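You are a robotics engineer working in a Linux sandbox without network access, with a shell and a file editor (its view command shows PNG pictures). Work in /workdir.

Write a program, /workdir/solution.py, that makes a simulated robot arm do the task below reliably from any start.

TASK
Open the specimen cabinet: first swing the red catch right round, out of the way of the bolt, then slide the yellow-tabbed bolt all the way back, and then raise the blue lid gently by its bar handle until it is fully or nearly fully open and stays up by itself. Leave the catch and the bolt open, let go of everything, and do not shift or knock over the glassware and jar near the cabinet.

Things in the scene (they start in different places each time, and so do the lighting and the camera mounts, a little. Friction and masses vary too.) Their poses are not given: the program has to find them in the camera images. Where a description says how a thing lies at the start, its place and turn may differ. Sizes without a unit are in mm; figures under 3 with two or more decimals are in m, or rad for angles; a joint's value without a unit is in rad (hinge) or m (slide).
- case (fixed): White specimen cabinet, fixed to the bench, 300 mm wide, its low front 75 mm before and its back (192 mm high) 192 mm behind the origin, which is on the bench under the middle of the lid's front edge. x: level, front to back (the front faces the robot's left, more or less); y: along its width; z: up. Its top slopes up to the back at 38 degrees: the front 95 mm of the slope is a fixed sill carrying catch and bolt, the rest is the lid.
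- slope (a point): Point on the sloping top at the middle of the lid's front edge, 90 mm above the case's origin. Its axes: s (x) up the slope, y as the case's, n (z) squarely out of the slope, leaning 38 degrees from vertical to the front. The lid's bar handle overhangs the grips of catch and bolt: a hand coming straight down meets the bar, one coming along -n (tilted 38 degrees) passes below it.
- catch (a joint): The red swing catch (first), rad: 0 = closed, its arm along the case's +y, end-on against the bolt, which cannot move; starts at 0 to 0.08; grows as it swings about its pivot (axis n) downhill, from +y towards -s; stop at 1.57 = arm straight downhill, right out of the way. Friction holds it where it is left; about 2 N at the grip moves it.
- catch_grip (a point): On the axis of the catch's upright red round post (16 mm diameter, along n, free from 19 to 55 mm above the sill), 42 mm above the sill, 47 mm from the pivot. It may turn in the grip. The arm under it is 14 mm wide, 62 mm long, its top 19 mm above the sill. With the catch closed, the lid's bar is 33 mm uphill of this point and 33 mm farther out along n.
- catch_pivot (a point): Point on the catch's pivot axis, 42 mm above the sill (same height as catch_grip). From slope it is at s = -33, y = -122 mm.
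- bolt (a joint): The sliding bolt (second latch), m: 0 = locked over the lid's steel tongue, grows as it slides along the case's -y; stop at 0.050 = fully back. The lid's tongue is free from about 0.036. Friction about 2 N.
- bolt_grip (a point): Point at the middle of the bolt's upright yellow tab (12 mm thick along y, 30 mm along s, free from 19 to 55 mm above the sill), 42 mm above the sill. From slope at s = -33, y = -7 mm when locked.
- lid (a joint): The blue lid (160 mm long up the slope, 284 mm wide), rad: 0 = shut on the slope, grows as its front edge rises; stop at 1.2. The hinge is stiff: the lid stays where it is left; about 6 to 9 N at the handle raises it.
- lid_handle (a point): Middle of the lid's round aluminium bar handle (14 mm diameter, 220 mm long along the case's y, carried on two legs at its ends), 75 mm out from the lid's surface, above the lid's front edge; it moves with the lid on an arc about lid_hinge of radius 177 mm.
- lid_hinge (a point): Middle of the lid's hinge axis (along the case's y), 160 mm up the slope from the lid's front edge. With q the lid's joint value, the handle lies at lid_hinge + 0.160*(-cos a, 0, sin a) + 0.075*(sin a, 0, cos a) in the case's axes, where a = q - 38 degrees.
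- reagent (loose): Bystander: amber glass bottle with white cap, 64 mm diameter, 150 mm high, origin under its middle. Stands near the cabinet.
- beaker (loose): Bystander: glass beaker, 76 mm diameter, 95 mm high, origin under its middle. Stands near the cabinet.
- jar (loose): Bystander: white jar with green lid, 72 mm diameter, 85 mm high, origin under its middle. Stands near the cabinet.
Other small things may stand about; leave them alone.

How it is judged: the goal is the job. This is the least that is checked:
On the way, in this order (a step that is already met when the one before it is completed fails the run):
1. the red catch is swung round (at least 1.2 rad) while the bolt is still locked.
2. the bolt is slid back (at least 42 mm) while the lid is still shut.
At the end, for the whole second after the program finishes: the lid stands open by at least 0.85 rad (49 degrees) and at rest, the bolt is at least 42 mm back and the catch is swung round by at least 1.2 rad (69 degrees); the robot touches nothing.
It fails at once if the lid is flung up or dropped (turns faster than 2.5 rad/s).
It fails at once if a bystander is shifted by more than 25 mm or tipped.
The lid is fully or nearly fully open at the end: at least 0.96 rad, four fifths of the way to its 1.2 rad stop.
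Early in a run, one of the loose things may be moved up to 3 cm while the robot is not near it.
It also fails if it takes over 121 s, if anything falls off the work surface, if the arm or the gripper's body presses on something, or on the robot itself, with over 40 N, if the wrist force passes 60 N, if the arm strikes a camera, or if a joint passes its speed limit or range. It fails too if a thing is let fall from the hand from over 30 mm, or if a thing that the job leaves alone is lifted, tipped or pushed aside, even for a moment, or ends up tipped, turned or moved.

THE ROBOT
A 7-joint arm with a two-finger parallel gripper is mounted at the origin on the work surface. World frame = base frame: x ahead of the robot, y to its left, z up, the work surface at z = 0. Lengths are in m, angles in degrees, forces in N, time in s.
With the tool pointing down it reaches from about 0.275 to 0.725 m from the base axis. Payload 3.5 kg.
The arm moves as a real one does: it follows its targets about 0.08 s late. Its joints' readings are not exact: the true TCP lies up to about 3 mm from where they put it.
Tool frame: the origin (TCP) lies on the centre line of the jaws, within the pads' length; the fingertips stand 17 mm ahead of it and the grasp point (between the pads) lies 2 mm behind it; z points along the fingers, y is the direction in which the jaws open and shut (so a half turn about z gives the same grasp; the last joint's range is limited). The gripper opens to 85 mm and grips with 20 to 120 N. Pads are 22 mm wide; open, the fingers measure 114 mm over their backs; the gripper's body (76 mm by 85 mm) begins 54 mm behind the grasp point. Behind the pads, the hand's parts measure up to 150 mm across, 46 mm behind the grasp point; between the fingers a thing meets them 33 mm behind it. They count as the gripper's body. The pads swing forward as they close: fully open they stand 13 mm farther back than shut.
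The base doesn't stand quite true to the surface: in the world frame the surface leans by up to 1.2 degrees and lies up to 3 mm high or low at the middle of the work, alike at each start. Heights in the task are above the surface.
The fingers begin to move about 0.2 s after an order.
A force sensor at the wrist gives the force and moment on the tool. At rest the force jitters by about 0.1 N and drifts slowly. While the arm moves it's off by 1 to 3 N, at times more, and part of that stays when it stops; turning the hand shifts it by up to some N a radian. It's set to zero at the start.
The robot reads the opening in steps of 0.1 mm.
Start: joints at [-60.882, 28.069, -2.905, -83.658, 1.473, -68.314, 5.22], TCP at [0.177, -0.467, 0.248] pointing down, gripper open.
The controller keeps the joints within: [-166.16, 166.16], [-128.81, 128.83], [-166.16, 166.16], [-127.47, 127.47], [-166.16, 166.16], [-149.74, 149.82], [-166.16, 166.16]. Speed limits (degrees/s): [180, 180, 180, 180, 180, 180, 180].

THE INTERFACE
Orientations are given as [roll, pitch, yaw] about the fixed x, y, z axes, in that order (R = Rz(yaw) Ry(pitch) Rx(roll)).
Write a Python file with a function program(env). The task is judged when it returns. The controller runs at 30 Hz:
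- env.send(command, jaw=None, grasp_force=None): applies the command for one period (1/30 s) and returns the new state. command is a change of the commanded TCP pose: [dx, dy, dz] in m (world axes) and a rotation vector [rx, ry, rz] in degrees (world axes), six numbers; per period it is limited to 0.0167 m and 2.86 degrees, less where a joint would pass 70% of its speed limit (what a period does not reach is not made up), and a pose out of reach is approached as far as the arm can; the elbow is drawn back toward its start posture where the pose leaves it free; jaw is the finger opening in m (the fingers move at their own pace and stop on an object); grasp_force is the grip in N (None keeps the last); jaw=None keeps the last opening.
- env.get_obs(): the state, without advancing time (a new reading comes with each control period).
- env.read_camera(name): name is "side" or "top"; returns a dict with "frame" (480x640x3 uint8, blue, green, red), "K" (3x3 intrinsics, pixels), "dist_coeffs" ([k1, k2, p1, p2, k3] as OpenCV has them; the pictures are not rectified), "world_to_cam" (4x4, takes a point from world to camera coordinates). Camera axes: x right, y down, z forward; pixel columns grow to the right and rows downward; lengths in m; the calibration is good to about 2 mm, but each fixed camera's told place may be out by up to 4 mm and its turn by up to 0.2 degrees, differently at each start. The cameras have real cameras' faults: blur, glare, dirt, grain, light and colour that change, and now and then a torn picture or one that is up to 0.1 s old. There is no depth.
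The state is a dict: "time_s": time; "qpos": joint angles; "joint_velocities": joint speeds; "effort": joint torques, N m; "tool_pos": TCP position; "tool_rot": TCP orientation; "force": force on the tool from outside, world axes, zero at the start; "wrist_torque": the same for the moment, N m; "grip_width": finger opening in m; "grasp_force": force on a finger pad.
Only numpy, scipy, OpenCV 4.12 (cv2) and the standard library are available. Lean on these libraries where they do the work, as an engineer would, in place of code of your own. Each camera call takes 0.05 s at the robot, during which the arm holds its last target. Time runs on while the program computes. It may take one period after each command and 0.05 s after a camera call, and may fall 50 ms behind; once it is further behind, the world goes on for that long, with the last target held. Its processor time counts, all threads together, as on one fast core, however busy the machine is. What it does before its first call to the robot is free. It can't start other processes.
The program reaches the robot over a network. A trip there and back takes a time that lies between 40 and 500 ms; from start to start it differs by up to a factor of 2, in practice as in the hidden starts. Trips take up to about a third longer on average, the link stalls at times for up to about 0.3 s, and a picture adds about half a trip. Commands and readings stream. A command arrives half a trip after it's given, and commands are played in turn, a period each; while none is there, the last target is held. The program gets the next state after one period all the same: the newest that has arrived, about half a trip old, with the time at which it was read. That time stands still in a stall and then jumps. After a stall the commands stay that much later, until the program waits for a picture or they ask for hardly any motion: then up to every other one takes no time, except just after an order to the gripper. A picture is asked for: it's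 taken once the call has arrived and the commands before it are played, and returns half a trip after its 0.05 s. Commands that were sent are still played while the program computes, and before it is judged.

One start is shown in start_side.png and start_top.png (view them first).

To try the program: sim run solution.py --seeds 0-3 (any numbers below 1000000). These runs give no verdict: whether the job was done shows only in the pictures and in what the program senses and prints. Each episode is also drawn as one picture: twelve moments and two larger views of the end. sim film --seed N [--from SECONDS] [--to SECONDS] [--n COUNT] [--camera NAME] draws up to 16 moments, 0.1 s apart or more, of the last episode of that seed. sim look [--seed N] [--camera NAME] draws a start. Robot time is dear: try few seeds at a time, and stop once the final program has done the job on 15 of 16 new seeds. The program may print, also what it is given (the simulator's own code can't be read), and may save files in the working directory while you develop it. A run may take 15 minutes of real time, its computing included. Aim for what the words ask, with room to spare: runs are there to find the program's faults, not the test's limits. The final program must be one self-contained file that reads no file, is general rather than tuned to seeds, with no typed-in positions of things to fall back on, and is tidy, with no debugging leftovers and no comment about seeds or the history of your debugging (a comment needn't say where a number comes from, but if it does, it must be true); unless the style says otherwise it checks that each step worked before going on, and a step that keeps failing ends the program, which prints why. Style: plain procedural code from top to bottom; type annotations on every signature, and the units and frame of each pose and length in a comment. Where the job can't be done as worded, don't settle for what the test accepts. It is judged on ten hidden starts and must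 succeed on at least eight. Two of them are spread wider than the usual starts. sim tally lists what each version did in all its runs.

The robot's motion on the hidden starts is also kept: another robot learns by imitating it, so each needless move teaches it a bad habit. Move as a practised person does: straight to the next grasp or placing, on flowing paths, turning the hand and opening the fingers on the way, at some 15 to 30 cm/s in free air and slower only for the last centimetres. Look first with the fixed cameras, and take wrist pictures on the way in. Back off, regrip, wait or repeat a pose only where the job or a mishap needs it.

View /workdir/start_side.png

View /workdir/start_top.png

```bash
cd /workdir; ls -la; sim --help; sim run --help; sim look --help; sim film --help; nproc; python3 -c "import cv2,scipy,sys;print(cv2.__version__,scipy.__version__,sys.version)"; pip list 2>/dev/null
```

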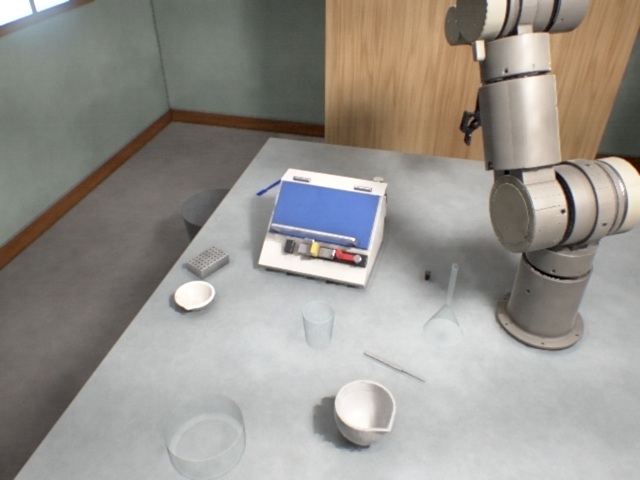

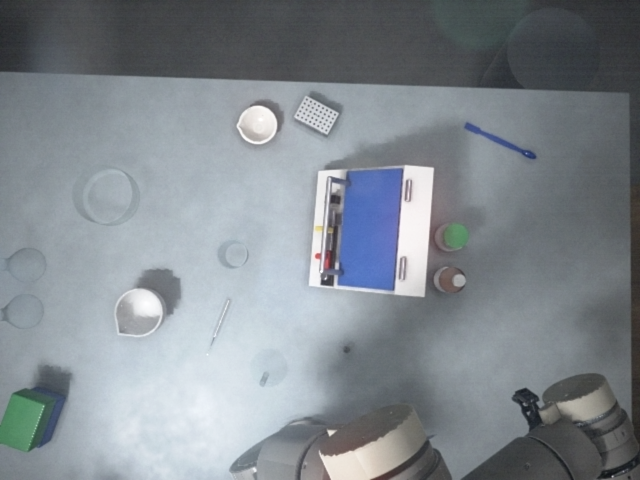

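```text
total 696
drwxr-xr-x  3 agent agent   4096 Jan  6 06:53 .
drwxr-xr-x 23 root  root    4096 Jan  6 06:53 ..
drwxr-xr-x  2 agent agent   4096 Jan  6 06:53 pics
-rw-r--r--  1 agent agent 347209 Jan  1  1970 start_side.png
-rw-r--r--  1 agent agent 351459 Jan  1  1970 start_top.png
usage: sim [-h] {run,look,film,tally} ...

positional arguments:
  {run,look,film,tally}

options:
  -h, --help            show this help message and exit
usage: sim run [-h] [--seeds SEEDS] [--film] program

positional arguments:
  program

options:
  -h, --help     show this help message and exit
  --seeds SEEDS
  --film
usage: sim look [-h] [--seed SEED] [--camera CAMERA]

options:
  -h, --help       show this help message and exit
  --seed SEED
  --camera CAMERA
usage: sim film [-h] [--seed SEED] [--from START] [--to STOP] [--n N]
                [--camera CAMERA]

options:
  -h, --help       show this help message and exit
  --seed SEED
  --from START
  --to STOP
  --n N
  --camera CAMERA
4
4.12.0 1.16.1 3.13.15 (main, Aug  5 2026, 12:25:43) [GCC 15.3.0]
```

```bash
cd /workdir; for s in 1 2 3; do sim look --seed $s; done; ls -la pics . ; sim tally
python3 -c "
import cv2
a=cv2.imread('start_side.png')[150:310,240:410];b=cv2.imread('start_top.png')[150:310,290:460]
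cv2.imwrite('z.png',cv2.resize(cv2.hconcat([a,b]),None,fx=5,fy=5,interpolation=cv2.INTER_CUBIC))"
```

View /workdir/z.png

```text
picture: /workdir/pics/look_1.png
picture: /workdir/pics/look_2.png
picture: /workdir/pics/look_3.png
.:
total 696
drwxr-xr-x  3 agent agent   4096 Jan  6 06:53 .
drwxr-xr-x 23 root  root    4096 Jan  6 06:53 ..
drwxr-xr-x  2 agent agent   4096 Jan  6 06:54 pics
-rw-r--r--  1 agent agent 347209 Jan  1  1970 start_side.png
-rw-r--r--  1 agent agent 351459 Jan  1  1970 start_top.png

pics:
total 876
drwxr-xr-x 2 agent agent   4096 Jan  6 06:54 .
drwxr-xr-x 3 agent agent   4096 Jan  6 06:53 ..
-rw-r--r-- 1 agent agent 294674 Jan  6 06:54 look_1.png
-rw-r--r-- 1 agent agent 301720 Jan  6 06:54 look_2.png
-rw-r--r-- 1 agent agent 288393 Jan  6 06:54 look_3.png
no runs yet
```

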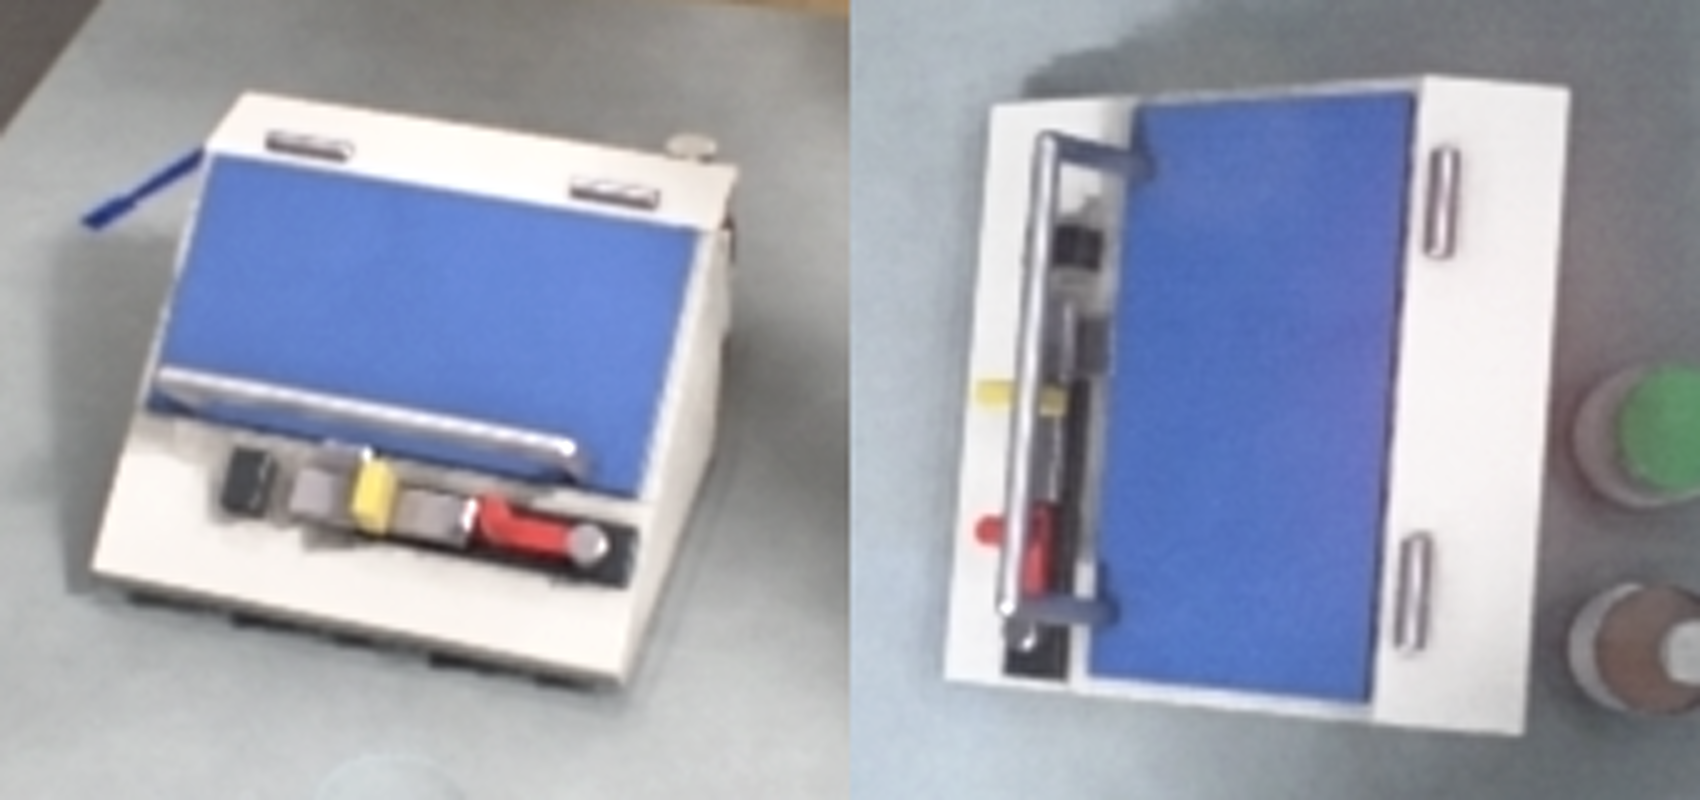

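View /workdir/pics/look_1.png

View /workdir/pics/look_2.png

View /workdir/pics/look_3.png

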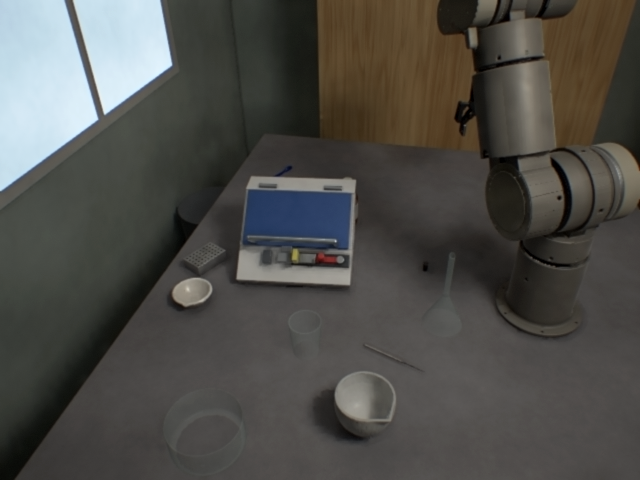

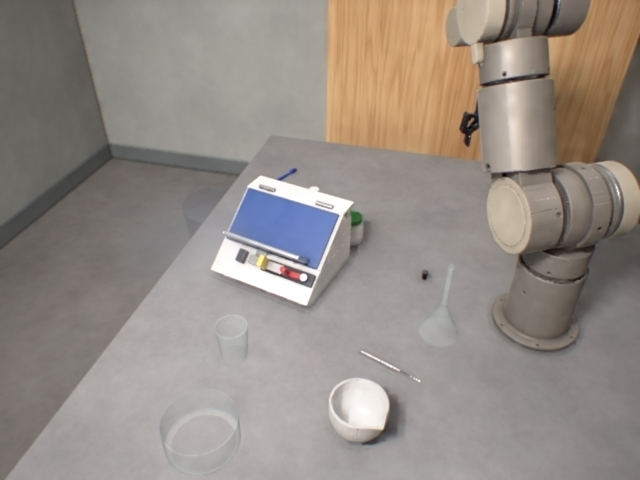

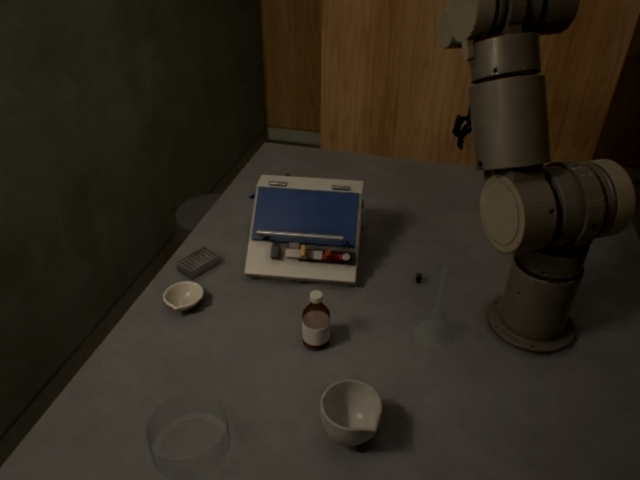

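```bash
cd /workdir; mkdir -p data; cat > grab.py <<'E'
import numpy as np, pickle, time, os
def program(env):
    o=env.get_obs(); d={'obs':o,'f':[]}
    for n in ('side','top','side','top'):
        d['f'].append((n,env.read_camera(n))); print(n, env.get_obs()['time_s'])
    k=len(os.listdir('/workdir/data'))
    pickle.dump(d,open(f'/workdir/data/g{time.time_ns()}.pkl','wb'))
    print(o)
    for n,c in d['f'][:2]: print(n,{k:v for k,v in c.items() if k!='frame'})
E
sim run grab.py --seeds 0-7 > g.log; head -70 g.log; ls data pics
```

```text
seed 0: ran (4.08 s)
  peaks (forces smoothed over 0.04 s; joint_speed as a share of its limit): {'wrist_N': 0.06, 'joint_speed': 0.0}
  printed:
    side 0.4833
    top 1.175
    side 1.8667
    top 2.5583
    {'time_s': 0.0, 'qpos': array([-60.87541116,  28.07176784,  -2.79881139, -84.03047097,
             1.53114649, -68.31317241,   5.22004896]), 'joint_velocities': array([-0.03055832, -0.08450393, -0.0702218 , -0.01592385,  0.07178025,
            0.2027631 ,  0.01468677]), 'effort': array([-6.48110273e-01, -7.51982587e+01, -7.80327648e+00,  2.29356627e+01,
           -2.01376910e+00, -1.02504917e-01,  4.38792715e-02]), 'tool_pos': array([ 0.17732416, -0.46437048,  0.24603857]), 'tool_rot': array([-179.93276956,    0.38865539,  -69.13983311]), 'force': array([0., 0., 0.]), 'wrist_torque': array([-0.0033253 , -0.00215093, -0.00500178]), 'grasp_force': 0.0, 'grip_width': 0.085442}
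    side {'K': array([[534.53,   0.  , 319.5 ],
           [  0.  , 534.53, 239.5 ],
           [  0.  ,   0.  ,   1.  ]]), 'dist_coeffs': array([0., 0., 0., 0., 0.]), 'world_to_cam': array([[-0.96758098, -0.25252931,  0.00399931,  0.53840686],
           [-0.15124969,  0.56669533, -0.80992588,  0.19824149],
           [ 0.20226363, -0.78427377, -0.58651861,  1.32040074],
           [ 0.        ,  0.        ,  0.        ,  1.        ]])}
    top {'K': array([[535.51,   0.  , 319.5 ],
           [  0.  , 535.51, 239.5 ],
           [  0.  ,   0.  ,   1.  ]]), 'dist_coeffs': array([0., 0., 0., 0., 0.]), 'world_to_cam': array([[-5.93757738e-03, -9.99982174e-01, -6.29865874e-04,
            -1.12610295e-02],
           [-9.96253983e-01,  5.96977951e-03, -8.62691366e-02,
             5.68255410e-01],
           [ 8.62713589e-02,  1.15276712e-04, -9.96271669e-01,
             1.37018215e+00],
           [ 0.00000000e+00,  0.00000000e+00,  0.00000000e+00,
             1.00000000e+00]])}
seed 1: ran (3.87 s)
  peaks (forces smoothed over 0.04 s; joint_speed as a share of its limit): {'wrist_N': 0.06, 'joint_speed': 0.0}
  printed:
    side 0.4333
    top 1.0833
    side 1.7333
    top 2.3667
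    {'time_s': 0.0, 'qpos': array([-60.87514761,  28.07200936,  -2.79917892, -84.0307333 ,
             1.53122094, -68.31247532,   5.21952805]), 'joint_velocities': array([-0.01074989, -0.03419762,  0.18821761,  0.10126184,  0.08878394,
            0.0999419 ,  0.05349509]), 'effort': array([-6.41725245e-01, -7.51507480e+01, -7.78043637e+00,  2.29922188e+01,
           -1.97144720e+00, -8.42574921e-02,  4.31353822e-02]), 'tool_pos': array([ 0.17732408, -0.46437149,  0.24603557]), 'tool_rot': array([-179.93286627,    0.38844199,  -69.13940886]), 'force': array([0., 0., 0.]), 'wrist_torque': array([ 0.00493581, -0.0112929 ,  0.00334112]), 'grasp_force': 0.0, 'grip_width': 0.085442}
    side {'K': array([[534.53,   0.  , 319.5 ],
           [  0.  , 534.53, 239.5 ],
           [  0.  ,   0.  ,   1.  ]]), 'dist_coeffs': array([0., 0., 0., 0., 0.]), 'world_to_cam': array([[-0.9737526 , -0.22569284, -0.02947215,  0.54602584],
           [-0.11067845,  0.58266236, -0.80514275,  0.16826815],
           [ 0.19888727, -0.78074792, -0.59234832,  1.34292874],
           [ 0.        ,  0.        ,  0.        ,  1.        ]])}
    top {'K': array([[535.51,   0.  , 319.5 ],
           [  0.  , 535.51, 239.5 ],
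           [  0.  ,   0.  ,   1.  ]]), 'dist_coeffs': array([0., 0., 0., 0., 0.]), 'world_to_cam': array([[-0.0201738 , -0.99978757, -0.00422233,  0.00974592],
           [-0.99530341,  0.02048289, -0.09461272,  0.56657072],
           [ 0.09467911,  0.0022938 , -0.9955052 ,  1.38919652],
           [ 0.        ,  0.        ,  0.        ,  1.        ]])}
seed 2: ran (2.94 s)
  peaks (forces smoothed over 0.04 s; joint_speed as a share of its limit): {'wrist_N': 0.06, 'joint_speed': 0.0}
  printed:
    side 0.2917
    top 0.7
    side 1.1083
    top 1.525
    {'time_s': 0.0, 'qpos': array([-60.87479288,  28.07201838,  -2.79900942, -84.03049554,
             1.53093421, -68.31226389,   5.21970368]), 'joint_velocities': array([ 0.18934233,  0.01984897,  0.12314141, -0.11467788,  0.07206194,
            0.03082435,  0.01162251]), 'effort': array([-6.48967383e-01, -7.51943574e+01, -7.85144482e+00,  2.29351445e+01,
           -2.00075305e+00, -9.92804358e-02, -7.51102758e-03]), 'tool_pos': array([ 0.17732851, -0.46437383,  0.24603682]), 'tool_rot': array([-179.9330112 ,    0.38799119,  -69.13896837]), 'force': array([0., 0., 0.]), 'wrist_torque': array([ 0.00124307,  0.00648515, -0.00353206]), 'grasp_force': 0.0, 'grip_width': 0.085442}
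    side {'K': array([[534.53,   0.  , 319.5 ],
           [  0.  , 534.53, 239.5 ],
           [  0.  ,   0.  ,   1.  ]]), 'dist_coeffs': array([0., 0., 0., 0., 0.]), 'world_to_cam': array([[-0.96678929, -0.2554694 , -0.0073387 ,  0.55153701],
           [-0.14608636,  0.57594935, -0.8043265 ,  0.1997298 ],
           [ 0.20970752, -0.77654216, -0.59414226,  1.3527414 ],
           [ 0.        ,  0.        ,  0.        ,  1.        ]])}
    top {'K': array([[535.51,   0.  , 319.5 ],
           [  0.  , 535.51, 239.5 ],
           [  0.  ,   0.  ,   1.  ]]), 'dist_coeffs': array([0., 0., 0., 0., 0.]), 'world_to_cam': array([[ 0.01468054, -0.9996655 ,  0.02129233, -0.02429692],
data:
g1799218489763666619.pkl
g1799218490510717201.pkl
g1799218490542490533.pkl
g1799218491451867583.pkl
g1799218495838211158.pkl
g1799218496349167655.pkl
g1799218496439321309.pkl
g1799218497508343680.pkl

pics:
look_1.png
look_2.png
look_3.png
```

```bash
cd /workdir; cat > v.py <<'E'
import pickle,glob,cv2,numpy as np
fs=sorted(glob.glob('data/g*.pkl'));T=[];S=[]
for f in fs:
    d=pickle.load(open(f,'rb'));S.append(d['f'][0][1]['frame'][120:380,170:430]);T.append(d['f'][1][1]['frame'][100:380,200:520])
    print(f,d['f'][0][1]['dist_coeffs'],d['f'][0][1]['world_to_cam'][0])
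g=lambda L:cv2.vconcat([cv2.hconcat(L[:4]),cv2.hconcat(L[4:8])])
cv2.imwrite('s.png',cv2.resize(g(S),None,fx=1.8,fy=1.8,interpolation=cv2.INTER_CUBIC));cv2.imwrite('t.png',cv2.resize(g(T),None,fx=1.5,fy=1.5,interpolation=cv2.INTER_CUBIC))
E
python3 v.py; grep -E "^seed|side [0-9]|picture" g.log; tail -5 g.log
```

View /workdir/s.png

View /workdir/t.png

```text
data/g1799218489763666619.pkl [0. 0. 0. 0. 0.] [-0.96678929 -0.2554694  -0.0073387   0.55153701]
data/g1799218490510717201.pkl [0. 0. 0. 0. 0.] [-0.96920811 -0.24623053 -0.00248502  0.52386982]
data/g1799218490542490533.pkl [0. 0. 0. 0. 0.] [-0.9737526  -0.22569284 -0.02947215  0.54602584]
data/g1799218491451867583.pkl [0. 0. 0. 0. 0.] [-0.96758098 -0.25252931  0.00399931  0.53840686]
data/g1799218495838211158.pkl [0. 0. 0. 0. 0.] [-0.97695031 -0.21336231 -0.00668013  0.5217641 ]
data/g1799218496349167655.pkl [0. 0. 0. 0. 0.] [-0.9707687  -0.23983137  0.0094361   0.52118126]
data/g1799218496439321309.pkl [0. 0. 0. 0. 0.] [-0.97222387 -0.2316773  -0.03326222  0.53954416]
data/g1799218497508343680.pkl [0. 0. 0. 0. 0.] [-0.97240156 -0.2307797  -0.03429183  0.53420499]
seed 0: ran (4.08 s)
    side 0.4833
    side 1.8667
seed 1: ran (3.87 s)
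    side 0.4333
    side 1.7333
seed 2: ran (2.94 s)
    side 0.2917
    side 1.1083
seed 3: ran (4.02 s)
    side 0.4667
    side 1.8333
seed 4: ran (3.19 s)
    side 0.3333
    side 1.2917
seed 5: ran (2.93 s)
    side 0.2833
    side 1.1
seed 6: ran (2.9 s)
    side 0.2833
    side 1.0833
seed 7: ran (3.04 s)
    side 0.3083
    side 1.1833
           [  0.  ,   0.  ,   1.  ]]), 'dist_coeffs': array([0., 0., 0., 0., 0.]), 'world_to_cam': array([[ 0.0290553 , -0.99947506, -0.01433188, -0.00551453],
           [-0.99497683, -0.02754449, -0.09624136,  0.56419299],
           [ 0.09579608,  0.01705621, -0.99525484,  1.37234107],
           [ 0.        ,  0.        ,  0.        ,  1.        ]])}
8 run
```

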